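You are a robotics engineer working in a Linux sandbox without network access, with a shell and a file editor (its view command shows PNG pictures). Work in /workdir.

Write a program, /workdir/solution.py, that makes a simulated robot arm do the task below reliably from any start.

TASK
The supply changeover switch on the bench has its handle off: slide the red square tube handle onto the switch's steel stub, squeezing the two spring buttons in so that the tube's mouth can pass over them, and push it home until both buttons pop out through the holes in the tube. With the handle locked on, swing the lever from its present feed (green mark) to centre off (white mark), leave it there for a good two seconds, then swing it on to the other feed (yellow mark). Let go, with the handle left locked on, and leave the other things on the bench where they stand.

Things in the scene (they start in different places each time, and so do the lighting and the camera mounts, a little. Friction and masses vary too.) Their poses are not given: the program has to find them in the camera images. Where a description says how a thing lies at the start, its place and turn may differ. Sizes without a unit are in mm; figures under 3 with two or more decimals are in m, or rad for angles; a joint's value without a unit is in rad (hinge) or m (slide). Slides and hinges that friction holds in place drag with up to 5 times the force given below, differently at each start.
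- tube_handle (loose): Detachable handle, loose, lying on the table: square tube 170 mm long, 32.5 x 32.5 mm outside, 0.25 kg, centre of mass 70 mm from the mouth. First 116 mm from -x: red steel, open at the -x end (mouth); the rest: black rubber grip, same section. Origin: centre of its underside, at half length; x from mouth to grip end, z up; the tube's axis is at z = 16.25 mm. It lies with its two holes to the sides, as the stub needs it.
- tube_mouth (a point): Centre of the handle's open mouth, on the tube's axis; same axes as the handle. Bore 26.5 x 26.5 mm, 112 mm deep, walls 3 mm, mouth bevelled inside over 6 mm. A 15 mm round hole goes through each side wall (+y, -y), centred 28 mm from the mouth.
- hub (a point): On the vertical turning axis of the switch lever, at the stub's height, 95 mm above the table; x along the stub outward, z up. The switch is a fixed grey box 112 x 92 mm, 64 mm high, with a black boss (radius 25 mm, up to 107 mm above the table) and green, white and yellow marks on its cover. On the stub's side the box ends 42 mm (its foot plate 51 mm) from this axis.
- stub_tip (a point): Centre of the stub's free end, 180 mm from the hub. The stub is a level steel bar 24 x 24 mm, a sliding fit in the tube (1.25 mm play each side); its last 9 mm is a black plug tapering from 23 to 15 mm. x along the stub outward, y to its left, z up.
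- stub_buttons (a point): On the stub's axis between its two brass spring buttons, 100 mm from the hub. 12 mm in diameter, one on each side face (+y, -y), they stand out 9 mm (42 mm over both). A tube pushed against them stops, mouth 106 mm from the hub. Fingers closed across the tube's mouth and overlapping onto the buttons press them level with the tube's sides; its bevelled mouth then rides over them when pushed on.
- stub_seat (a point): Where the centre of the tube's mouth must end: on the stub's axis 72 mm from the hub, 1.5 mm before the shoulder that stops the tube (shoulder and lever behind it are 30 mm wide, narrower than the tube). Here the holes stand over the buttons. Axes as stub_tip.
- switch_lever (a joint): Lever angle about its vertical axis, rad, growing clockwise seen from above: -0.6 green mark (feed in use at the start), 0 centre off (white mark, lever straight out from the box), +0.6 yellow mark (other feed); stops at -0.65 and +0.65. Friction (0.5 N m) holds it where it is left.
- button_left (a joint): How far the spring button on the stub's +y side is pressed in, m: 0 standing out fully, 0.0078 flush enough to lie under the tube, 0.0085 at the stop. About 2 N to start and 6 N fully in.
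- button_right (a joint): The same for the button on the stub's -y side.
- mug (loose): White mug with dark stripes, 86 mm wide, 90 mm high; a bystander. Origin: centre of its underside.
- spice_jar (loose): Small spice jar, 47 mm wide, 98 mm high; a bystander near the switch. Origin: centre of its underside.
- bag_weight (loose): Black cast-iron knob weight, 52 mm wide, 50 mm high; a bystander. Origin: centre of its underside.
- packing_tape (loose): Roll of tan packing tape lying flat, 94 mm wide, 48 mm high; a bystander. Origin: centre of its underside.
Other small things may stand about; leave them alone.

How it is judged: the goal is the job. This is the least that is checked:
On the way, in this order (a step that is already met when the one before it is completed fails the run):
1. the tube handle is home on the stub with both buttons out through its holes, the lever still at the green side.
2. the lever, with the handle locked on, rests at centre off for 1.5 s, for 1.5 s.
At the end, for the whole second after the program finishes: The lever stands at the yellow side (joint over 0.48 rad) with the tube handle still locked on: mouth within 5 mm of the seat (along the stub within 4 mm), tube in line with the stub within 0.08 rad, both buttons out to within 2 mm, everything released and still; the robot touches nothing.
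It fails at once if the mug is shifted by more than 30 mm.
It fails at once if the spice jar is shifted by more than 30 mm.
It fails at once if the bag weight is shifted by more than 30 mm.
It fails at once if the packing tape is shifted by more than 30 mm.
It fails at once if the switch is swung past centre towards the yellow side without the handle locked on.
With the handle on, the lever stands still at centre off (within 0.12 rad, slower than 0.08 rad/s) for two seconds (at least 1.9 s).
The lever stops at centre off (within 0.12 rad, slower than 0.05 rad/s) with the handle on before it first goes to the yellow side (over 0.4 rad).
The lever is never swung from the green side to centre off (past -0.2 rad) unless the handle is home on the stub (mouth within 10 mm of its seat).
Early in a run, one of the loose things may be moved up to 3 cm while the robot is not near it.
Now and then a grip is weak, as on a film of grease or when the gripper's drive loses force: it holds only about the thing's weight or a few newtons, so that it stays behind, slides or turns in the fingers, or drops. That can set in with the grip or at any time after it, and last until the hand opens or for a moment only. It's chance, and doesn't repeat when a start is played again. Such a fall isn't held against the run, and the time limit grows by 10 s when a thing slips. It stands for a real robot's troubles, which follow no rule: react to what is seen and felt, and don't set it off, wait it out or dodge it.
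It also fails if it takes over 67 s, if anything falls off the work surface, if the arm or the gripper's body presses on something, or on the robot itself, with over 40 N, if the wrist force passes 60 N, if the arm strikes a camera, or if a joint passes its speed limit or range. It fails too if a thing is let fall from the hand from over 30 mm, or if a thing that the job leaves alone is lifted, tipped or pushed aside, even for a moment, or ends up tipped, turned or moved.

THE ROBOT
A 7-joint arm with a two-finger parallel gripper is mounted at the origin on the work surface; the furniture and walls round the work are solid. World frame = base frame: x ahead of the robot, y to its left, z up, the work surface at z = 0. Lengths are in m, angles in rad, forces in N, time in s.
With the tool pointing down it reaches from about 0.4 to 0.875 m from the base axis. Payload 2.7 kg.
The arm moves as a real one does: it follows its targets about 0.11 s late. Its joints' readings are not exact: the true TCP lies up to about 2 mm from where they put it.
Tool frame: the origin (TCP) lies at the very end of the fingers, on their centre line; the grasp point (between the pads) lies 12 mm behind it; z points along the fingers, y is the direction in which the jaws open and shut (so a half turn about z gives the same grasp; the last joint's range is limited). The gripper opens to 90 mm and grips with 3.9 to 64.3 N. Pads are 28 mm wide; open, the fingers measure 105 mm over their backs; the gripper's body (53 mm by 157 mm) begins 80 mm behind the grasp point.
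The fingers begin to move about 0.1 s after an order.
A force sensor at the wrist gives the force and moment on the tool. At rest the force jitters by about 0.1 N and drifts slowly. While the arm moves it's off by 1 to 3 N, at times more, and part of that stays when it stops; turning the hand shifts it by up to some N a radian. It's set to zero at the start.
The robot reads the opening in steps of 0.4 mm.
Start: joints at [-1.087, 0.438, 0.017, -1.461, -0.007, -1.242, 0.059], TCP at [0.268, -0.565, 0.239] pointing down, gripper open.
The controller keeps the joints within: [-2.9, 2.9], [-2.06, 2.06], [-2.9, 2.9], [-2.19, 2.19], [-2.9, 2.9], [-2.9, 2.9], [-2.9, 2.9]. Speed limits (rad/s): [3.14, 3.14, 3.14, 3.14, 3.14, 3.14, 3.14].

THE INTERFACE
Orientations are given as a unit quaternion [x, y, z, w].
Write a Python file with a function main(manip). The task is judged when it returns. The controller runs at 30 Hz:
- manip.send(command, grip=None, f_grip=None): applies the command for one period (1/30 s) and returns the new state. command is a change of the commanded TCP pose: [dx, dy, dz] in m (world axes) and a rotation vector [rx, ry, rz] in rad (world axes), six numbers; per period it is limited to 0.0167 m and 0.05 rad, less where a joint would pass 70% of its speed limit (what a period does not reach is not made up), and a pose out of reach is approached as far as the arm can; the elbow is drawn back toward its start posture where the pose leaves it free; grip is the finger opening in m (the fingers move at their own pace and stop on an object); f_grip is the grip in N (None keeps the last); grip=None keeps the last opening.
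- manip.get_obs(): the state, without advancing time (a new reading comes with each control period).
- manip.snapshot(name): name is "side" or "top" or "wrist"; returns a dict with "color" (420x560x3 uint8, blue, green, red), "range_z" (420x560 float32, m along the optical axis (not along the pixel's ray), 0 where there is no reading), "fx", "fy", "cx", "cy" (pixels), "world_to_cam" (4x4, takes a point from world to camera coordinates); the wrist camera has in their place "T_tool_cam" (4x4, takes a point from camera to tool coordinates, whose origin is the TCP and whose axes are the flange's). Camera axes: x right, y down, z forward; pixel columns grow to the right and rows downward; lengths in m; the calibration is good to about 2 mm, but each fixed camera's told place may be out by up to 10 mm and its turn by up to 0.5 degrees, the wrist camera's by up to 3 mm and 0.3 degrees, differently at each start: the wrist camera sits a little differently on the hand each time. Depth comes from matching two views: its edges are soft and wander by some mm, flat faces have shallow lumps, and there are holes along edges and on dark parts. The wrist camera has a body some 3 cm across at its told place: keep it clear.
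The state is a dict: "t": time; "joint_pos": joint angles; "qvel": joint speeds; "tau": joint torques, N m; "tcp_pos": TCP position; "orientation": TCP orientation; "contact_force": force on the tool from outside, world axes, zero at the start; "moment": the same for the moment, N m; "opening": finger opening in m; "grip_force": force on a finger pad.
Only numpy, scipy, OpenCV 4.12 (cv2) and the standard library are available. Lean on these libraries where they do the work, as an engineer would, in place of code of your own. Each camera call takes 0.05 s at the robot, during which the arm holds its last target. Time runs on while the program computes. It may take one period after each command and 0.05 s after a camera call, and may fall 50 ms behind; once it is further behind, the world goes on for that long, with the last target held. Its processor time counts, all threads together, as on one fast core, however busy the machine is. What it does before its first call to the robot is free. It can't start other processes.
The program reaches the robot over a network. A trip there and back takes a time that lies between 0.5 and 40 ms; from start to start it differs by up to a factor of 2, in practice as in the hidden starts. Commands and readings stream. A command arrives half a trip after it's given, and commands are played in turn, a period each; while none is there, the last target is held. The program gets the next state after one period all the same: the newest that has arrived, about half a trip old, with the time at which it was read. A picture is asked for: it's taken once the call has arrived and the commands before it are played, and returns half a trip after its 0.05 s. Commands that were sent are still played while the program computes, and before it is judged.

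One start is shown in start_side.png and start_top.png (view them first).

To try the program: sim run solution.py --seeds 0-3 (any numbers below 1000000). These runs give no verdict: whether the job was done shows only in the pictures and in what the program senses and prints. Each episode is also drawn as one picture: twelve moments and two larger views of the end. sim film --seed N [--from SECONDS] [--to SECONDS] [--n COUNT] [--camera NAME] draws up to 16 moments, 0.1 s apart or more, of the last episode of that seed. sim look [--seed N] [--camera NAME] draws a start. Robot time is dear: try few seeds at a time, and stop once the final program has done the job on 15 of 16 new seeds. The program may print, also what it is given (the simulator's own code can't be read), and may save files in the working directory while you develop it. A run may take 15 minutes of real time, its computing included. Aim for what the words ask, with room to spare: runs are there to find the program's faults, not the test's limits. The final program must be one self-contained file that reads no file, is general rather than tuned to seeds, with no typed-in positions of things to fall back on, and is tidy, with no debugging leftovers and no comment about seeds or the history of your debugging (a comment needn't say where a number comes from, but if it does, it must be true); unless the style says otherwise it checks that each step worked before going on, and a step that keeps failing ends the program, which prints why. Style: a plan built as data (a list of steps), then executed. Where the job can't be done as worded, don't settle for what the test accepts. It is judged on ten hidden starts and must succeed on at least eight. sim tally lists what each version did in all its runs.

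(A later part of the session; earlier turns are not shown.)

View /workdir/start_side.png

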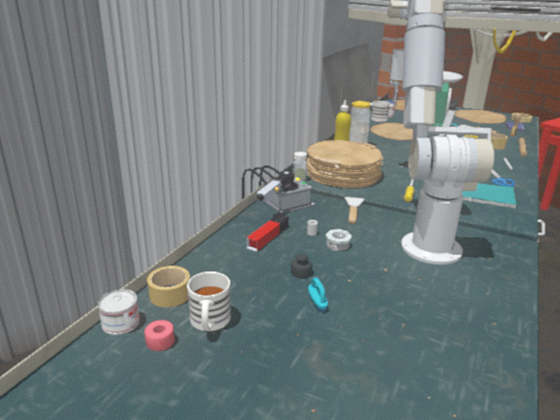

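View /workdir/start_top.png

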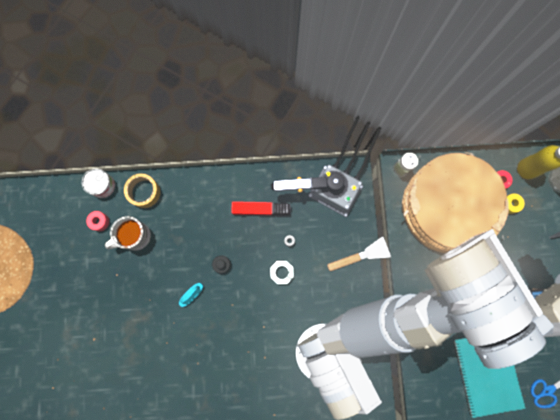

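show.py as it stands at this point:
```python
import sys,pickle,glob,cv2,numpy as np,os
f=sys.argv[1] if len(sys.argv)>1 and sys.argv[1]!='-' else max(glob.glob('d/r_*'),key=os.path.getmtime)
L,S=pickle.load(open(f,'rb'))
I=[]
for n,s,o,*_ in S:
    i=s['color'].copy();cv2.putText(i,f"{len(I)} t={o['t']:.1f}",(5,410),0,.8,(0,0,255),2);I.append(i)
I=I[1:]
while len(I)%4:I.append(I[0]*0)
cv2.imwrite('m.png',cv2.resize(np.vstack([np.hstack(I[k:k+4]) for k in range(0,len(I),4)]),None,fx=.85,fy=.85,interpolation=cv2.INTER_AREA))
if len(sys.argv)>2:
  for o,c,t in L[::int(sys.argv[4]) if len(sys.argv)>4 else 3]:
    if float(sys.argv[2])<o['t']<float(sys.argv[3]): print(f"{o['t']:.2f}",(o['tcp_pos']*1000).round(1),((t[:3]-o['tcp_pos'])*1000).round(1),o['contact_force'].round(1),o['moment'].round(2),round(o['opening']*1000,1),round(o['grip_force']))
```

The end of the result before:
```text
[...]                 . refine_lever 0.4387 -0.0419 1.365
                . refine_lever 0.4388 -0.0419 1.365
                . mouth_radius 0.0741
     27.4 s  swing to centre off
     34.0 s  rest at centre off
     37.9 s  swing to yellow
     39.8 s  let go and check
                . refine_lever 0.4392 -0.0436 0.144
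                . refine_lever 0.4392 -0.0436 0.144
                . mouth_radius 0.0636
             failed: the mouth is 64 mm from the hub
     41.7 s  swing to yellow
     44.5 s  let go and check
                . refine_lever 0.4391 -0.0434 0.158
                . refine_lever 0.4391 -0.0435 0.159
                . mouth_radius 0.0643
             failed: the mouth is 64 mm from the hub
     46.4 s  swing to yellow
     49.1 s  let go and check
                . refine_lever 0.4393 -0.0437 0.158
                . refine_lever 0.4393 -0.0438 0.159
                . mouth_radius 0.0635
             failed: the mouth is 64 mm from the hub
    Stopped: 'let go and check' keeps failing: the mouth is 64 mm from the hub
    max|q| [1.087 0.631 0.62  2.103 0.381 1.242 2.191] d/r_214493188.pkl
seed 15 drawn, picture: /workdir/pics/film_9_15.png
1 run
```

```bash
cd /workdir; python3 show.py d/r_214493188.pkl; cp m.png m2.png; python3 show.py d/r_214377744.pkl 8 27 3
```

View /workdir/m.png

View /workdir/m2.png

```text
8.06 [407.9 219.1  22.1] [-9.7 -4.1 -2.1] [-0.2  2.2 -2.7] [ 0.16 -0.03  0.01] 32.4 60
8.16 [397.5 214.7  21.6] [-8.6 -3.4 -1.6] [ 1.1 -0.3 -3.3] [0.12 0.05 0.  ] 32.4 60
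8.26 [387.1 210.3  21.3] [-7.5 -2.8 -1.3] [-0.4 -0.2 -3.1] [ 0.1   0.06 -0.01] 32.4 60
8.36 [377.7 206.7  21.3] [-6.4 -2.4 -1.3] [-0.8  0.  -3.2] [ 0.12  0.07 -0.01] 32.4 60
8.46 [370.3 203.4  21.2] [-2.7 -0.7 -1.2] [-0.4 -0.1 -3.5] [0.1  0.11 0.  ] 32.4 60
8.56 [367.6 201.9  21.2] [-0.4  0.6 -1.2] [-0.4 -0.1 -3.1] [ 0.08  0.08 -0.02] 32.4 60
8.66 [367.4 202.3  21.3] [-0.2  0.2 -1.3] [-0.2  0.2 -3. ] [ 0.12  0.04 -0.  ] 32.4 60
8.82 [367.4 202.5  21.3] [-0.1  0.1 -0.8] [-0.   0.  -2.9] [0.12 0.04 0.  ] 32.4 60
8.93 [367.6 202.6  22. ] [-0.4 -0.1  4.9] [ 0.   1.  -4.5] [ 0.22 -0.04  0.02] 32.4 60
9.03 [363.8 200.4  29. ] [ 3.5  2.2 14.8] [-0.8 -1.3 -5.2] [ 0.06  0.12 -0.01] 32.4 60
9.12 [362.5 200.1  46.3] [ 4.7  2.5 20.4] [-0.5  0.5 -2.9] [0.1  0.06 0.  ] 32.4 60
9.22 [363.5 200.8  69.3] [ 3.7  1.7 20.8] [ 2.   0.2 -2.4] [0.12 0.02 0.01] 32.4 60
9.32 [363.9 201.3  92.8] [ 3.4  1.2 20.1] [-0.6 -0.  -2.8] [0.13 0.06 0.01] 32.4 60
9.43 [364.3 201.6 114.7] [ 3.   0.9 15.2] [-0.3  0.9 -2.2] [ 0.1   0.04 -0.  ] 32.4 60
9.53 [365.  202.2 129.9] [2.2 0.4 6.4] [-0.8  0.3 -2.1] [ 0.13  0.03 -0.01] 32.4 60
9.62 [365.6 202.  135.7] [1.7 0.6 1. ] [-0.1 -0.3 -1.8] [0.11 0.02 0.01] 32.4 60
9.72 [366.3 202.2 137.1] [ 3.8  2.9 -0.3] [-0.1 -0.8 -3.7] [ 0.07  0.1  -0.  ] 32.4 60
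9.82 [371.4 206.3 139.2] [ 9.4  8.6 -2.5] [-0.1 -0.5 -1.7] [ 0.02  0.17 -0.01] 32.4 60
9.93 [384.3 216.6 140.1] [13.7 14.  -3.4] [-1.3 -0.6 -3.6] [0.05 0.12 0.  ] 32.4 60
10.03 [402.1 232.  140.4] [14.3 15.4 -3.7] [ 0.6 -0.6 -3.1] [ 0.1   0.04 -0.  ] 32.4 60
10.12 [420.6 248.8 140.4] [14.2 15.4 -3.6] [ 1.3 -0.4 -1.8] [0.12 0.02 0.01] 32.4 60
10.22 [439.  265.7 140.3] [14.2 15.4 -3.6] [ 0.9 -0.5 -1.2] [0.13 0.03 0.01] 32.4 60
10.32 [457.4 282.5 140.3] [13.8 15.1 -3.6] [ 2.  -2.1 -2.2] [ 0.14 -0.    0.  ] 32.4 60
10.43 [474.8 298.4 140.4] [ 9.8 11.4 -3.6] [ 0.3 -0.1 -2.3] [ 0.2  -0.09  0.  ] 32.4 60
10.53 [487.1 309.2 140.3] [ 2.6  5.2 -3.5] [ 1.  -0.5 -3.1] [ 0.25 -0.13 -0.01] 32.4 60
10.62 [491.1 312.5 140.1] [-1.1  2.2 -3.3] [ 1.1  0.2 -3.7] [ 0.2  -0.08  0.  ] 32.4 60
10.72 [490.8 312.3 139.8] [-0.8  2.4 -3.1] [-0.5 -0.1 -3.1] [ 0.11  0.   -0.01] 32.4 60
10.88 [489.8 313.5 139.3] [0.3 1.2 3.6] [-0.2 -0.1 -3.6] [ 0.14 -0.04 -0.  ] 32.4 60
10.98 [488.3 314.1 140.7] [1.3 0.3 4.3] [-0.1 -0.2 -2.7] [ 0.13 -0.01  0.  ] 32.4 60
11.08 [489.  314.4 143.1] [-4.4 -4.6  1.9] [-0.2  0.8 -1.8] [ 0.26 -0.18 -0.  ] 32.4 60
11.18 [483.4 308.8 145.7] [-12.3 -11.1  -0.7] [ 0.4  1.4 -2. ] [ 0.23 -0.14 -0.01] 32.4 60
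11.28 [469.  295.5 145.9] [-16.  -14.3  -0.9] [ 0.5  2.4 -2.4] [ 0.18 -0.07 -0.  ] 32.4 60
11.38 [450.7 278.9 146.2] [-16.3 -14.4  -1.2] [-0.3 -0.3 -2.1] [ 0.11 -0.01 -0.  ] 32.4 60
11.48 [432.2 262.1 146.6] [-16.3 -14.3  -1.6] [-0.2  0.5 -4.2] [0.12 0.   0.  ] 32.4 60
11.58 [413.7 245.4 146.8] [-16.4 -14.3  -1.8] [-1.7  0.5 -2.7] [ 0.12 -0.   -0.  ] 32.4 60
11.68 [395.3 228.8 147. ] [-15.2 -13.3  -2. ] [-1.8 -1.7 -3.5] [ 0.1   0.04 -0.01] 32.4 60
11.78 [378.9 214.1 147.1] [-9.7 -8.4 -2.1] [ 0.7 -0.2 -3.5] [-0.    0.12 -0.  ] 32.4 60
11.88 [369.3 206.2 147.2] [-2.8 -3.  -2.2] [-1.9 -0.1 -1.7] [ 0.02  0.16 -0.01] 32.4 60
11.98 [367.4 204.6 147.1] [-1.  -1.4 -2.1] [ 0.3 -0.6 -2.9] [0.09 0.06 0.  ] 32.4 60
12.08 [367.6 204.6 146.4] [-1.2 -1.4 -5.3] [ 0.6  0.1 -3.4] [0.11 0.05 0.  ] 32.4 60
12.18 [368.1 204.8 143.6] [-1.6 -1.6 -8.5] [-0.   0.4 -1.9] [0.12 0.04 0.01] 32.4 60
12.28 [367.6 204.2 137.5] [-1.2 -1.  -7.9] [ 0.1 -0.1 -3.2] [ 0.1   0.05 -0.  ] 32.4 60
12.38 [367.5 203.4 130.7] [-1.1 -0.2 -7.1] [ 0.3 -0.  -3.3] [0.12 0.05 0.01] 32.4 60
12.48 [367.7 202.1 124.1] [-1.3  1.1 -6.3] [-0.6  0.2 -2.5] [ 0.09  0.03 -0.01] 32.4 60
12.58 [367.3 202.  117.8] [-0.9  1.2 -5.6] [ 0.4  0.6 -2.9] [ 0.11  0.04 -0.01] 32.4 60
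12.68 [367.  202.3 111.9] [-0.6  0.9 -5.5] [-0.2  0.1 -2.1] [0.11 0.05 0.01] 32.4 60
12.78 [366.8 202.6 106.2] [-0.4  0.6 -5.3] [-0.3 -0.3 -2.4] [0.13 0.05 0.01] 32.4 60
12.88 [366.7 202.7 100.5] [-0.3  0.5 -5.3] [ 0.5 -0.1 -2.7] [0.12 0.05 0.  ] 32.4 60
12.98 [366.6 202.8  94.8] [-0.2  0.4 -5.3] [ 0.5 -0.8 -2.4] [0.12 0.05 0.  ] 32.4 60
13.08 [366.5 202.8  89.1] [-0.1  0.4 -5.3] [-0.3  1.  -3. ] [0.12 0.06 0.  ] 32.4 60
13.18 [366.6 202.9  83.4] [-0.2  0.3 -5.4] [ 0.1  0.7 -2.3] [ 0.1   0.05 -0.01] 32.4 60
13.28 [366.6 202.9  77.6] [-0.1  0.3 -5.3] [ 0.7  0.9 -2.9] [0.12 0.03 0.01] 32.4 60
13.38 [366.6 202.8  71.9] [-0.2  0.4 -5.4] [-0.1  0.7 -3.4] [ 0.1   0.04 -0.01] 32.4 60
13.48 [366.6 202.9  66.1] [-0.2  0.3 -5.5] [-0.7 -0.6 -2.8] [0.12 0.04 0.01] 32.4 60
13.58 [366.6 202.8  60.1] [-0.1  0.4 -5.4] [-1.  -0.3 -3. ] [ 0.12  0.03 -0.01] 32.4 60
13.68 [366.5 202.8  54.3] [-0.1  0.4 -5.4] [ 0.7 -0.6 -3.2] [0.11 0.05 0.  ] 32.4 60
13.78 [366.6 202.8  48.4] [-0.2  0.4 -5.5] [-0.  -0.4 -2.6] [0.13 0.04 0.02] 32.4 60
13.88 [366.6 202.8  42.5] [-0.1  0.4 -5.5] [ 0.7 -0.7 -2.7] [ 0.1   0.05 -0.  ] 32.4 60
13.98 [366.6 202.9  36.5] [-0.2  0.4 -5.4] [-0.   0.5 -2.2] [0.1  0.04 0.01] 32.4 60
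14.08 [366.5 202.8  30.6] [-0.1  0.4 -5.4] [ 0.8 -0.  -2.7] [0.12 0.03 0.02] 32.4 60
14.18 [366.6 202.9  24.8] [-0.1  0.4 -5.4] [ 1.6 -0.4 -1.7] [0.12 0.04 0.02] 32.4 60
14.28 [366.7 202.9  19.3] [-0.3  0.3 -5.5] [-2.1  1.7  8.7] [-0.53 -0.02 -0.08] 32.4 60
14.38 [367.3 203.4  14.7] [-0.9 -0.1 -4.1] [-1.6  1.6  7.7] [-0.49 -0.06 -0.07] 32.4 60
14.48 [367.5 203.5  11.6] [-1.1 -0.3 -3.7] [-1.7  2.4  6.6] [-0.49 -0.08 -0.05] 32.4 60
14.58 [367.6 203.6   9.7] [-1.2 -0.4 -4.7] [-10.9   2.1  60.3] [-0.39  1.92 -0.07] 32.4 60
14.68 [367.6 203.6   9.1] [-1.2 -0.4 -4. ] [-2.7 -1.4 -0.8] [-0.14  0.27  0.  ] 33.1 0
14.78 [367.3 203.1   6.7] [-0.9  0.1 -1.6] [ 0.2 -0.6 -0.3] [-0.02  0.02  0.  ] 42.3 0
14.88 [366.8 202.8   6. ] [-0.4  0.5 -0.9] [0.3 0.  0.3] [-0.02 -0.01 -0.01] 49.1 0
14.98 [366.7 202.7   5.9] [-0.3  0.5 -0.3] [0.1 0.3 0.2] [-0.   -0.01 -0.01] 50.7 0
15.08 [366.6 202.7   5.9] [-0.2  0.5  6.1] [ 1.1  0.  -0.2] [ 0.01 -0.1   0.  ] 60.2 0
15.18 [361.7 200.7  11.7] [ 4.7  2.6 17.7] [-0.8 -0.4 -2.7] [-0.01  0.05 -0.  ] 72.0 0
15.28 [360.1 199.6  29.1] [ 6.3  3.7 23.6] [-0.4  1.3 -1.3] [ 0.01 -0.01 -0.01] 83.8 0
15.38 [361.2 200.3  52.4] [ 5.2  2.9 24. ] [ 1.4 -1.5  0.5] [ 0.01 -0.02 -0.  ] 88.8 0
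15.48 [361.7 200.9  76.4] [ 4.7  2.3 23.7] [-0.1 -1.1  0.7] [ 0.01 -0.04  0.01] 89.5 0
15.58 [362.1 201.3  99.6] [ 4.3  1.9 20.8] [-0.9 -0.5 -0.7] [ 0.01 -0.    0.01] 89.5 0
15.68 [362.9 202.  118. ] [ 3.5  1.2 12.4] [-0.3  0.7 -0.5] [ 0.02 -0.03  0.  ] 89.5 0
15.78 [363.6 202.1 127.1] [2.8 1.1 4.9] [ 0.1  0.2 -0.3] [ 0.01 -0.01  0.  ] 89.5 0
15.88 [363.9 201.9 130.8] [2.5 1.4 8.7] [-0.2  0.  -1. ] [ 0.02 -0.01 -0.01] 89.5 0
15.98 [363.2 201.1 142.6] [ 3.2  2.1 20. ] [-0.1 -0.8 -0.9] [-0.01  0.01 -0.01] 89.5 0
16.08 [365.2 202.5 161.6] [1.2 0.8 8.4] [-0.8 -1.4  0. ] [ 0.02 -0.02  0.01] 89.5 0
16.18 [366.4 203.1 169.3] [0.1 0.1 0.7] [-0.4  0.7  0.7] [ 0.02 -0.01 -0.  ] 89.5 0
16.39 [365.7 202.3 169.8] [0.7 0.9 0.2] [-0.   0.2 -0.1] [ 0.01 -0.   -0.  ] 89.5 0
16.49 [365.7 202.3 169.8] [ 0.9  1.1 -8.2] [-0.9 -0.2  0.4] [-0.04  0.08  0.  ] 81.2 0
16.59 [371.6 205.3 162.1] [ -4.5  -1.2 -26.7] [-0.1  1.   1.7] [ 0.03 -0.05 -0.  ] 69.7 0
16.69 [370.9 204.9 141.9] [ -3.7  -0.5 -14.9] [ 1.2 -0.2 -1.3] [-0.  0.  0.] 57.9 0
16.79 [369.4 203.8 132.9] [-2.2  0.6 -5.9] [-0.2  0.1 -0.7] [ 0.    0.01 -0.  ] 51.1 0
16.89 [369.6 203.6 131.3] [-2.4  0.7 -4.3] [0.4 0.2 0. ] [ 0.02 -0.   -0.01] 50.3 0
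16.99 [369.2 203.4 130.4] [-2.1  0.9 -3.4] [-0.2 -0.   0.4] [ 0.01 -0.   -0.01] 49.9 0
17.09 [368.5 203.8 129.5] [-1.3  0.6 -2.5] [-0.   0.1 -0.1] [0.01 0.   0.  ] 49.9 0
17.19 [368.  203.8 128.8] [-0.8  0.6 -1.8] [ 0.   0.5 -0.3] [0.   0.01 0.01] 49.9 0
17.29 [367.8 203.8 128.3] [-0.6  0.6 -1.9] [ 0.2 -0.   0.1] [ 0.01 -0.01 -0.01] 49.9 0
17.39 [368.  204.1 126.5] [-0.8  0.3 -6.4] [ 0.  -0.7 -0.2] [-0. -0.  0.] 49.9 0
17.49 [368.4 204.6 118.1] [ -1.2  -0.2 -13.7] [ 0.7 -0.4  0.7] [ 0.01 -0.01  0.01] 49.9 0
17.59 [368.1 204.5 101.9] [ -0.9  -0.1 -16.6] [-0.5  1.  -0.1] [-0.    0.01  0.  ] 49.9 0
17.69 [367.6 204.1  82.7] [ -0.4   0.3 -16.1] [0.5 1.6 0.3] [ 0.01 -0.01  0.01] 49.9 0
17.79 [367.  203.7  64.8] [  0.2   0.7 -11.1] [ 0.4 -0.1 -1.1] [ 0.   -0.   -0.01] 49.9 0
17.89 [366.4 203.1  53.5] [ 0.8  1.3 -3.4] [ 0.8  0.8 -0.2] [-0.01  0.01  0.01] 49.9 0
17.99 [366.7 203.3  50.6] [ 0.5  1.1 -0.6] [-0.1  0.1 -0.4] [ 0.02 -0.   -0.01] 49.9 0
18.15 [367.2 203.7  50.6] [-0.   0.6 -0.6] [-0.   0.1 -0.1] [ 0.03  0.   -0.01] 49.9 0
18.25 [367.4 203.9  50.5] [-0.2  0.5 -1.7] [ 0.1 -0.1  0.4] [-0.    0.01  0.01] 49.9 0
18.35 [368.3 204.7  49.4] [-1.1 -0.3 -6.1] [0.5 0.3 0.9] [ 0.   -0.01 -0.01] 49.9 0
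18.45 [368.2 204.5  43.6] [-1.  -0.1 -8. ] [-0.4  0.6  0.6] [ 0.   -0.01 -0.01] 49.9 0
18.55 [367.5 204.3  35.2] [-0.3  0.1 -7.5] [-0.6  0.1  1.1] [ 0.01 -0.   -0.  ] 49.9 0
18.65 [367.2 204.2  26.9] [-0.   0.2 -7.1] [-0.1  0.2 -0.4] [ 0. -0.  0.] 49.9 0
18.75 [367.2 204.   18.8] [ 0.   0.4 -6.5] [-0.2 -0.2  1.2] [ 0.01 -0.01  0.  ] 49.9 0
18.85 [367.  203.8  12. ] [ 0.2  0.6 -3.6] [0.5 0.9 0.2] [-0.   -0.01 -0.01] 49.9 0
18.95 [366.8 203.6   8.8] [ 0.3  0.8 -0.8] [ 0.3 -0.  -0.4] [-0.01  0.   -0.  ] 49.9 0
19.05 [367.1 203.8   8.6] [ 0.1  0.6 -0.6] [ 0.2  0.1 -0. ] [ 0.01 -0.   -0.01] 49.9 0
19.15 [367.2 203.8   8.5] [ 0.   0.5 -0.5] [ 0.1 -0.2 -0. ] [ 0.  0. -0.] 43.4 0
19.25 [367.2 203.9   8.6] [ 0.   0.5 -0.6] [-0.1 -1.1  1.8] [-0.29  0.23 -0.07] 32.4 29
19.35 [367.2 203.9   8.6] [ 0.   0.5 -0.6] [-0.1  0.   0.8] [ 0.03 -0.    0.02] 32.4 60
19.45 [367.2 203.9   8.6] [ 0.   0.5 -0.3] [ 0.  -0.3  0.9] [ 0.02 -0.01  0.01] 32.4 60
19.55 [367.2 203.9   8.6] [0.  0.5 2.7] [-0.   0.   0.8] [ 0.02 -0.03  0.01] 32.4 60
19.65 [365.7 203.4  10. ] [1.5 1.  6.7] [-0.7 -0.4 -3.2] [ 0.12  0.05 -0.  ] 32.4 60
19.75 [363.4 203.6  14.4] [3.8 0.8 5.4] [-0.5 -0.8 -2.7] [ 0.13  0.07 -0.01] 32.4 60
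19.85 [363.6 203.7  17.8] [3.6 0.7 2.2] [-0.5 -0.3 -2.1] [-0.    0.06 -0.02] 32.4 27
19.95 [365.2 203.8  19.5] [2.  0.6 0.5] [-0.1  0.  -1.9] [ 0.01  0.02 -0.02] 32.4 26
20.12 [366.4 203.9  20.3] [0.8 0.5 0.2] [-0.4  0.2 -2.2] [ 0.01  0.04 -0.01] 32.4 26
20.22 [366.4 203.7  22.1] [0.8 0.7 4.7] [-0.2  0.8 -2.5] [-0.   -0.05 -0.01] 32.4 26
20.32 [365.8 203.4  30.6] [ 1.4  1.  13.3] [-0.3 -0.4 -4.8] [0.12 0.08 0.01] 32.4 60
20.42 [365.9 203.4  48.5] [ 1.3  0.9 18.2] [ 0.5  1.  -4.7] [0.12 0.05 0.01] 32.4 60
20.52 [366.5 203.9  71.5] [ 0.7  0.5 18.6] [ 0.5  0.4 -2.1] [0.12 0.03 0.  ] 32.4 60
20.62 [366.8 204.1  95.1] [ 0.4  0.2 17.8] [-1.2 -1.3 -4.3] [ 0.12  0.05 -0.  ] 32.4 60
20.72 [367.1 204.4 117.1] [ 0.1 -0.  12.8] [ 0.6 -0.7 -1.6] [0.11 0.04 0.  ] 32.4 60
20.82 [367.8 204.8 132.4] [-0.6 -0.4  3.9] [-0.2 -0.4 -1.8] [ 0.13  0.03 -0.  ] 32.4 60
20.92 [367.7 204.7 137.7] [-0.5 -0.3 -0.9] [-0.3 -0.4 -2.7] [ 0.11  0.04 -0.01] 32.4 60
21.02 [367.4 204.5 138.3] [ 2.6  2.4 -1.5] [-0.4 -0.3 -3.4] [ 0.08  0.11 -0.  ] 32.4 60
21.12 [372.3 207.9 139.9] [ 8.4  8.6 -3.1] [-1.2  0.2 -3. ] [ 0.05  0.19 -0.  ] 32.4 60
21.22 [384.9 217.9 140.6] [13.  14.1 -3.9] [-2.6 -0.8 -3.9] [ 0.04  0.12 -0.  ] 32.4 60
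21.32 [402.5 233.2 140.9] [13.8 15.3 -4.1] [-1.2 -1.1 -4.2] [ 0.1   0.04 -0.  ] 32.4 60
21.42 [421.1 249.8 140.8] [13.7 15.3 -4.1] [-0.1  0.4 -2.2] [ 0.14  0.04 -0.  ] 32.4 60
21.52 [439.6 266.1 140.8] [13.6 15.5 -4.1] [-1.3  0.4 -4.3] [0.12 0.03 0.  ] 32.4 60
21.62 [457.9 282.7 140.9] [13.4 15.1 -4.2] [-1.2 -1.4 -3.4] [ 0.12 -0.01 -0.01] 32.4 60
21.72 [475.1 298.5 141.1] [ 9.5 11.3 -4.3] [ 0.6 -0.5  0.1] [ 0.2  -0.08  0.01] 32.4 60
21.82 [487.3 309.1 141.3] [ 2.4  5.3 -4.5] [ 0.7  1.5 -2. ] [ 0.31 -0.11  0.01] 32.4 60
21.92 [491.8 311.6 141.2] [-1.7  3.1 -4.4] [-0.2 -0.1 -2.5] [ 0.13 -0.08 -0.01] 32.4 60
22.02 [490.9 313.2 140.2] [-0.9  1.5 -3.5] [-0.6 -0.1 -3.3] [ 0.12 -0.01 -0.  ] 32.4 60
22.18 [489.9 315.2 139.1] [ 0.1 -0.5  3.9] [ 0.4  1.1 -3.1] [ 0.23 -0.09 -0.  ] 32.4 60
22.28 [488.4 313.2 140.1] [1.3 1.2 4.9] [-0.1 -0.3 -2.6] [0.1  0.01 0.01] 32.4 60
22.38 [489.3 313.4 143.3] [-4.6 -3.5  1.7] [ 0.7  0.5 -3. ] [ 0.22 -0.13 -0.01] 32.4 60
22.48 [483.7 308.4 146.1] [-12.4 -10.6  -1.1] [ 0.9 -0.2 -1.9] [ 0.25 -0.15 -0.  ] 32.4 60
22.58 [469.4 295.4 146.2] [-16.1 -13.8  -1.2] [ 3.4  1.8 -1.4] [ 0.19 -0.06  0.01] 32.4 60
22.68 [451.3 278.9 146.5] [-16.3 -13.9  -1.5] [ 1.2 -2.  -1.3] [ 0.12 -0.01 -0.01] 32.4 60
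22.78 [432.9 262.2 146.9] [-16.3 -13.8  -1.9] [-0.2  0.9 -2. ] [ 0.12  0.01 -0.  ] 32.4 60
22.88 [414.6 245.7 147.1] [-16.3 -13.9  -2.1] [ 0.1  0.5 -3. ] [ 0.12  0.01 -0.01] 32.4 60
22.98 [396.3 229.2 147.2] [-15.2 -12.9  -2.2] [ 1.6  0.1 -0.4] [0.09 0.05 0.  ] 32.4 60
23.08 [380.2 214.7 147.3] [-9.7 -8.  -2.3] [-0.3  0.3 -4.6] [ 0.02  0.12 -0.01] 32.4 60
23.18 [370.8 206.3 147.5] [-3.1 -2.1 -2.5] [ 0.1 -0.9 -2.8] [ 0.    0.15 -0.01] 32.4 60
23.28 [369.  204.5 147.3] [-1.3 -0.3 -2.3] [-0.3  0.2 -2.5] [0.1  0.06 0.01] 32.4 60
23.38 [369.2 204.5 146.6] [-1.6 -0.3 -5.5] [ 0.1  0.2 -2.3] [ 0.12  0.04 -0.01] 32.4 60
23.48 [369.6 204.5 143.9] [-2.  -0.4 -8.5] [ 0.2 -0.3 -2.7] [0.11 0.03 0.01] 32.4 60
23.58 [369.2 204.  137.9] [-1.6  0.2 -8.3] [-1.2  0.1 -2.4] [0.12 0.06 0.01] 32.4 60
23.68 [369.  203.3 131. ] [-1.3  0.8 -7.2] [ 0.2  0.2 -3. ] [0.06 0.02 0.01] 32.4 60
23.78 [368.5 203.4 124.3] [-0.8  0.7 -6.4] [ 0.3 -0.5 -2.4] [ 0.12  0.05 -0.  ] 32.4 60
23.88 [368.2 203.4 117.9] [-0.6  0.7 -5.9] [ 0.1  0.7 -3.2] [ 0.12  0.04 -0.01] 32.4 60
23.98 [368.1 203.4 111.8] [-0.4  0.7 -5.6] [ 0.9  1.2 -2.4] [0.13 0.04 0.  ] 32.4 60
24.08 [368.  203.4 105.8] [-0.4  0.7 -5.5] [-0.2  0.1 -3. ] [ 0.12  0.04 -0.01] 32.4 60
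24.18 [368.  203.4  99.9] [-0.3  0.7 -5.5] [-0.2 -0.  -1.8] [ 0.14  0.03 -0.01] 32.4 60
24.28 [367.8 203.7  94. ] [-0.2  0.5 -5.3] [ 0.7 -0.5 -2.6] [0.12 0.03 0.01] 32.4 60
24.38 [367.7 204.1  88.3] [-0.1  0.1 -5.3] [-0.1 -0.2 -3.2] [ 0.13  0.04 -0.  ] 32.4 60
24.48 [367.7 204.1  82.5] [-0.1  0.  -5.5] [ 1.   0.1 -3. ] [0.12 0.03 0.  ] 32.4 60
24.58 [367.7 204.1  76.6] [-0.   0.  -5.5] [-0.2  0.2 -3.1] [0.11 0.04 0.  ] 32.4 60
24.68 [367.6 204.2  70.6] [ 0.  -0.1 -5.5] [ 0.4  0.5 -2.9] [ 0.12  0.05 -0.01] 32.4 60
24.78 [367.6 204.4  64.5] [ 0.1 -0.2 -5.5] [ 0.7  0.6 -3.9] [ 0.12  0.04 -0.  ] 32.4 60
24.88 [367.5 204.6  58.4] [ 0.2 -0.4 -5.6] [ 0.2  0.  -3.1] [0.1  0.04 0.  ] 32.4 60
24.98 [367.3 204.8  52.3] [ 0.3 -0.6 -5.4] [ 0.5 -0.4 -3.7] [ 0.12  0.04 -0.01] 32.4 60
25.08 [367.3 205.   46.3] [ 0.4 -0.9 -5.4] [ 0.8  0.3 -2.1] [0.11 0.04 0.01] 32.4 60
25.18 [367.1 205.3  40.3] [ 0.5 -1.1 -5.1] [ 0.6  0.3 -2.9] [0.12 0.03 0.  ] 32.4 60
25.28 [367.1 205.6  34.5] [ 0.6 -1.4 -5.1] [ 0.4  0.1 -2.5] [0.13 0.05 0.  ] 32.4 60
25.38 [367.4 204.9  28.7] [ 0.2 -0.7 -5.2] [-0.5  0.7 -3.1] [0.12 0.04 0.01] 32.4 60
25.48 [367.8 203.9  23. ] [-0.2  0.2 -5.3] [-0.2 -0.2 -2.7] [ 0.14  0.03 -0.  ] 32.4 60
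25.58 [368.9 203.8  18. ] [-1.3  0.4 -5.1] [-1.1  1.8  7.1] [-0.49 -0.07 -0.07] 32.4 60
25.68 [369.3 203.7  13.9] [-1.7  0.4 -3.9] [-0.6  1.7  6.8] [-0.45 -0.14 -0.02] 32.4 60
25.78 [369.5 203.8  11. ] [-1.9  0.4 -3.9] [-1.3  2.   6.8] [-0.46 -0.14 -0.03] 32.4 60
25.88 [369.5 203.7  10. ] [-1.9  0.4 -5.1] [-10.2   3.7  60.6] [-0.07  1.86  0.05] 32.4 60
25.98 [369.7 203.7   9.2] [-2.   0.5 -4.4] [-3.5 -1.1 -1.1] [-0.15  0.3   0.  ] 33.1 0
26.08 [369.3 203.    6.5] [-1.6  1.1 -1.7] [ 0.8 -0.3 -0.2] [-0.04  0.02  0.  ] 42.3 0
26.18 [368.7 202.5   5.7] [-1.1  1.6 -0.8] [ 0.1 -0.1 -0.1] [-0.01 -0.01 -0.02] 49.1 0
26.28 [368.6 202.5   5.5] [-1.   1.6 -0.2] [ 0.2 -0.2 -0.1] [-0.02 -0.02  0.01] 50.7 0
26.38 [368.2 203.1   5.6] [-0.5  1.   6.2] [ 0.4  0.7 -0.7] [ 0.07 -0.07 -0.  ] 60.2 0
26.48 [363.1 201.2  11.5] [ 4.6  2.9 17.7] [-0.9  0.8 -2.6] [0.01 0.05 0.01] 72.0 0
26.58 [361.4 200.3  29. ] [ 6.2  3.8 23.6] [-0.3  0.8 -2.1] [ 0.01 -0.01  0.01] 83.8 0
26.68 [362.4 201.2  52.3] [ 5.2  3.  24.1] [-0.7 -0.   0. ] [ 0.01 -0.01  0.  ] 88.8 0
26.78 [362.9 201.8  76.4] [ 4.7  2.3 23.8] [-0.4  0.1  0.2] [ 0.   -0.01 -0.01] 89.5 0
26.88 [363.3 202.3  99.6] [ 4.3  1.9 20.8] [-1.   1.1  1.5] [ 0.04 -0.01  0.01] 89.5 0
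26.98 [364.1 202.9 118. ] [ 3.5  1.3 12.4] [0.2 1.  1.8] [ 0.01 -0.01  0.01] 89.5 0
```

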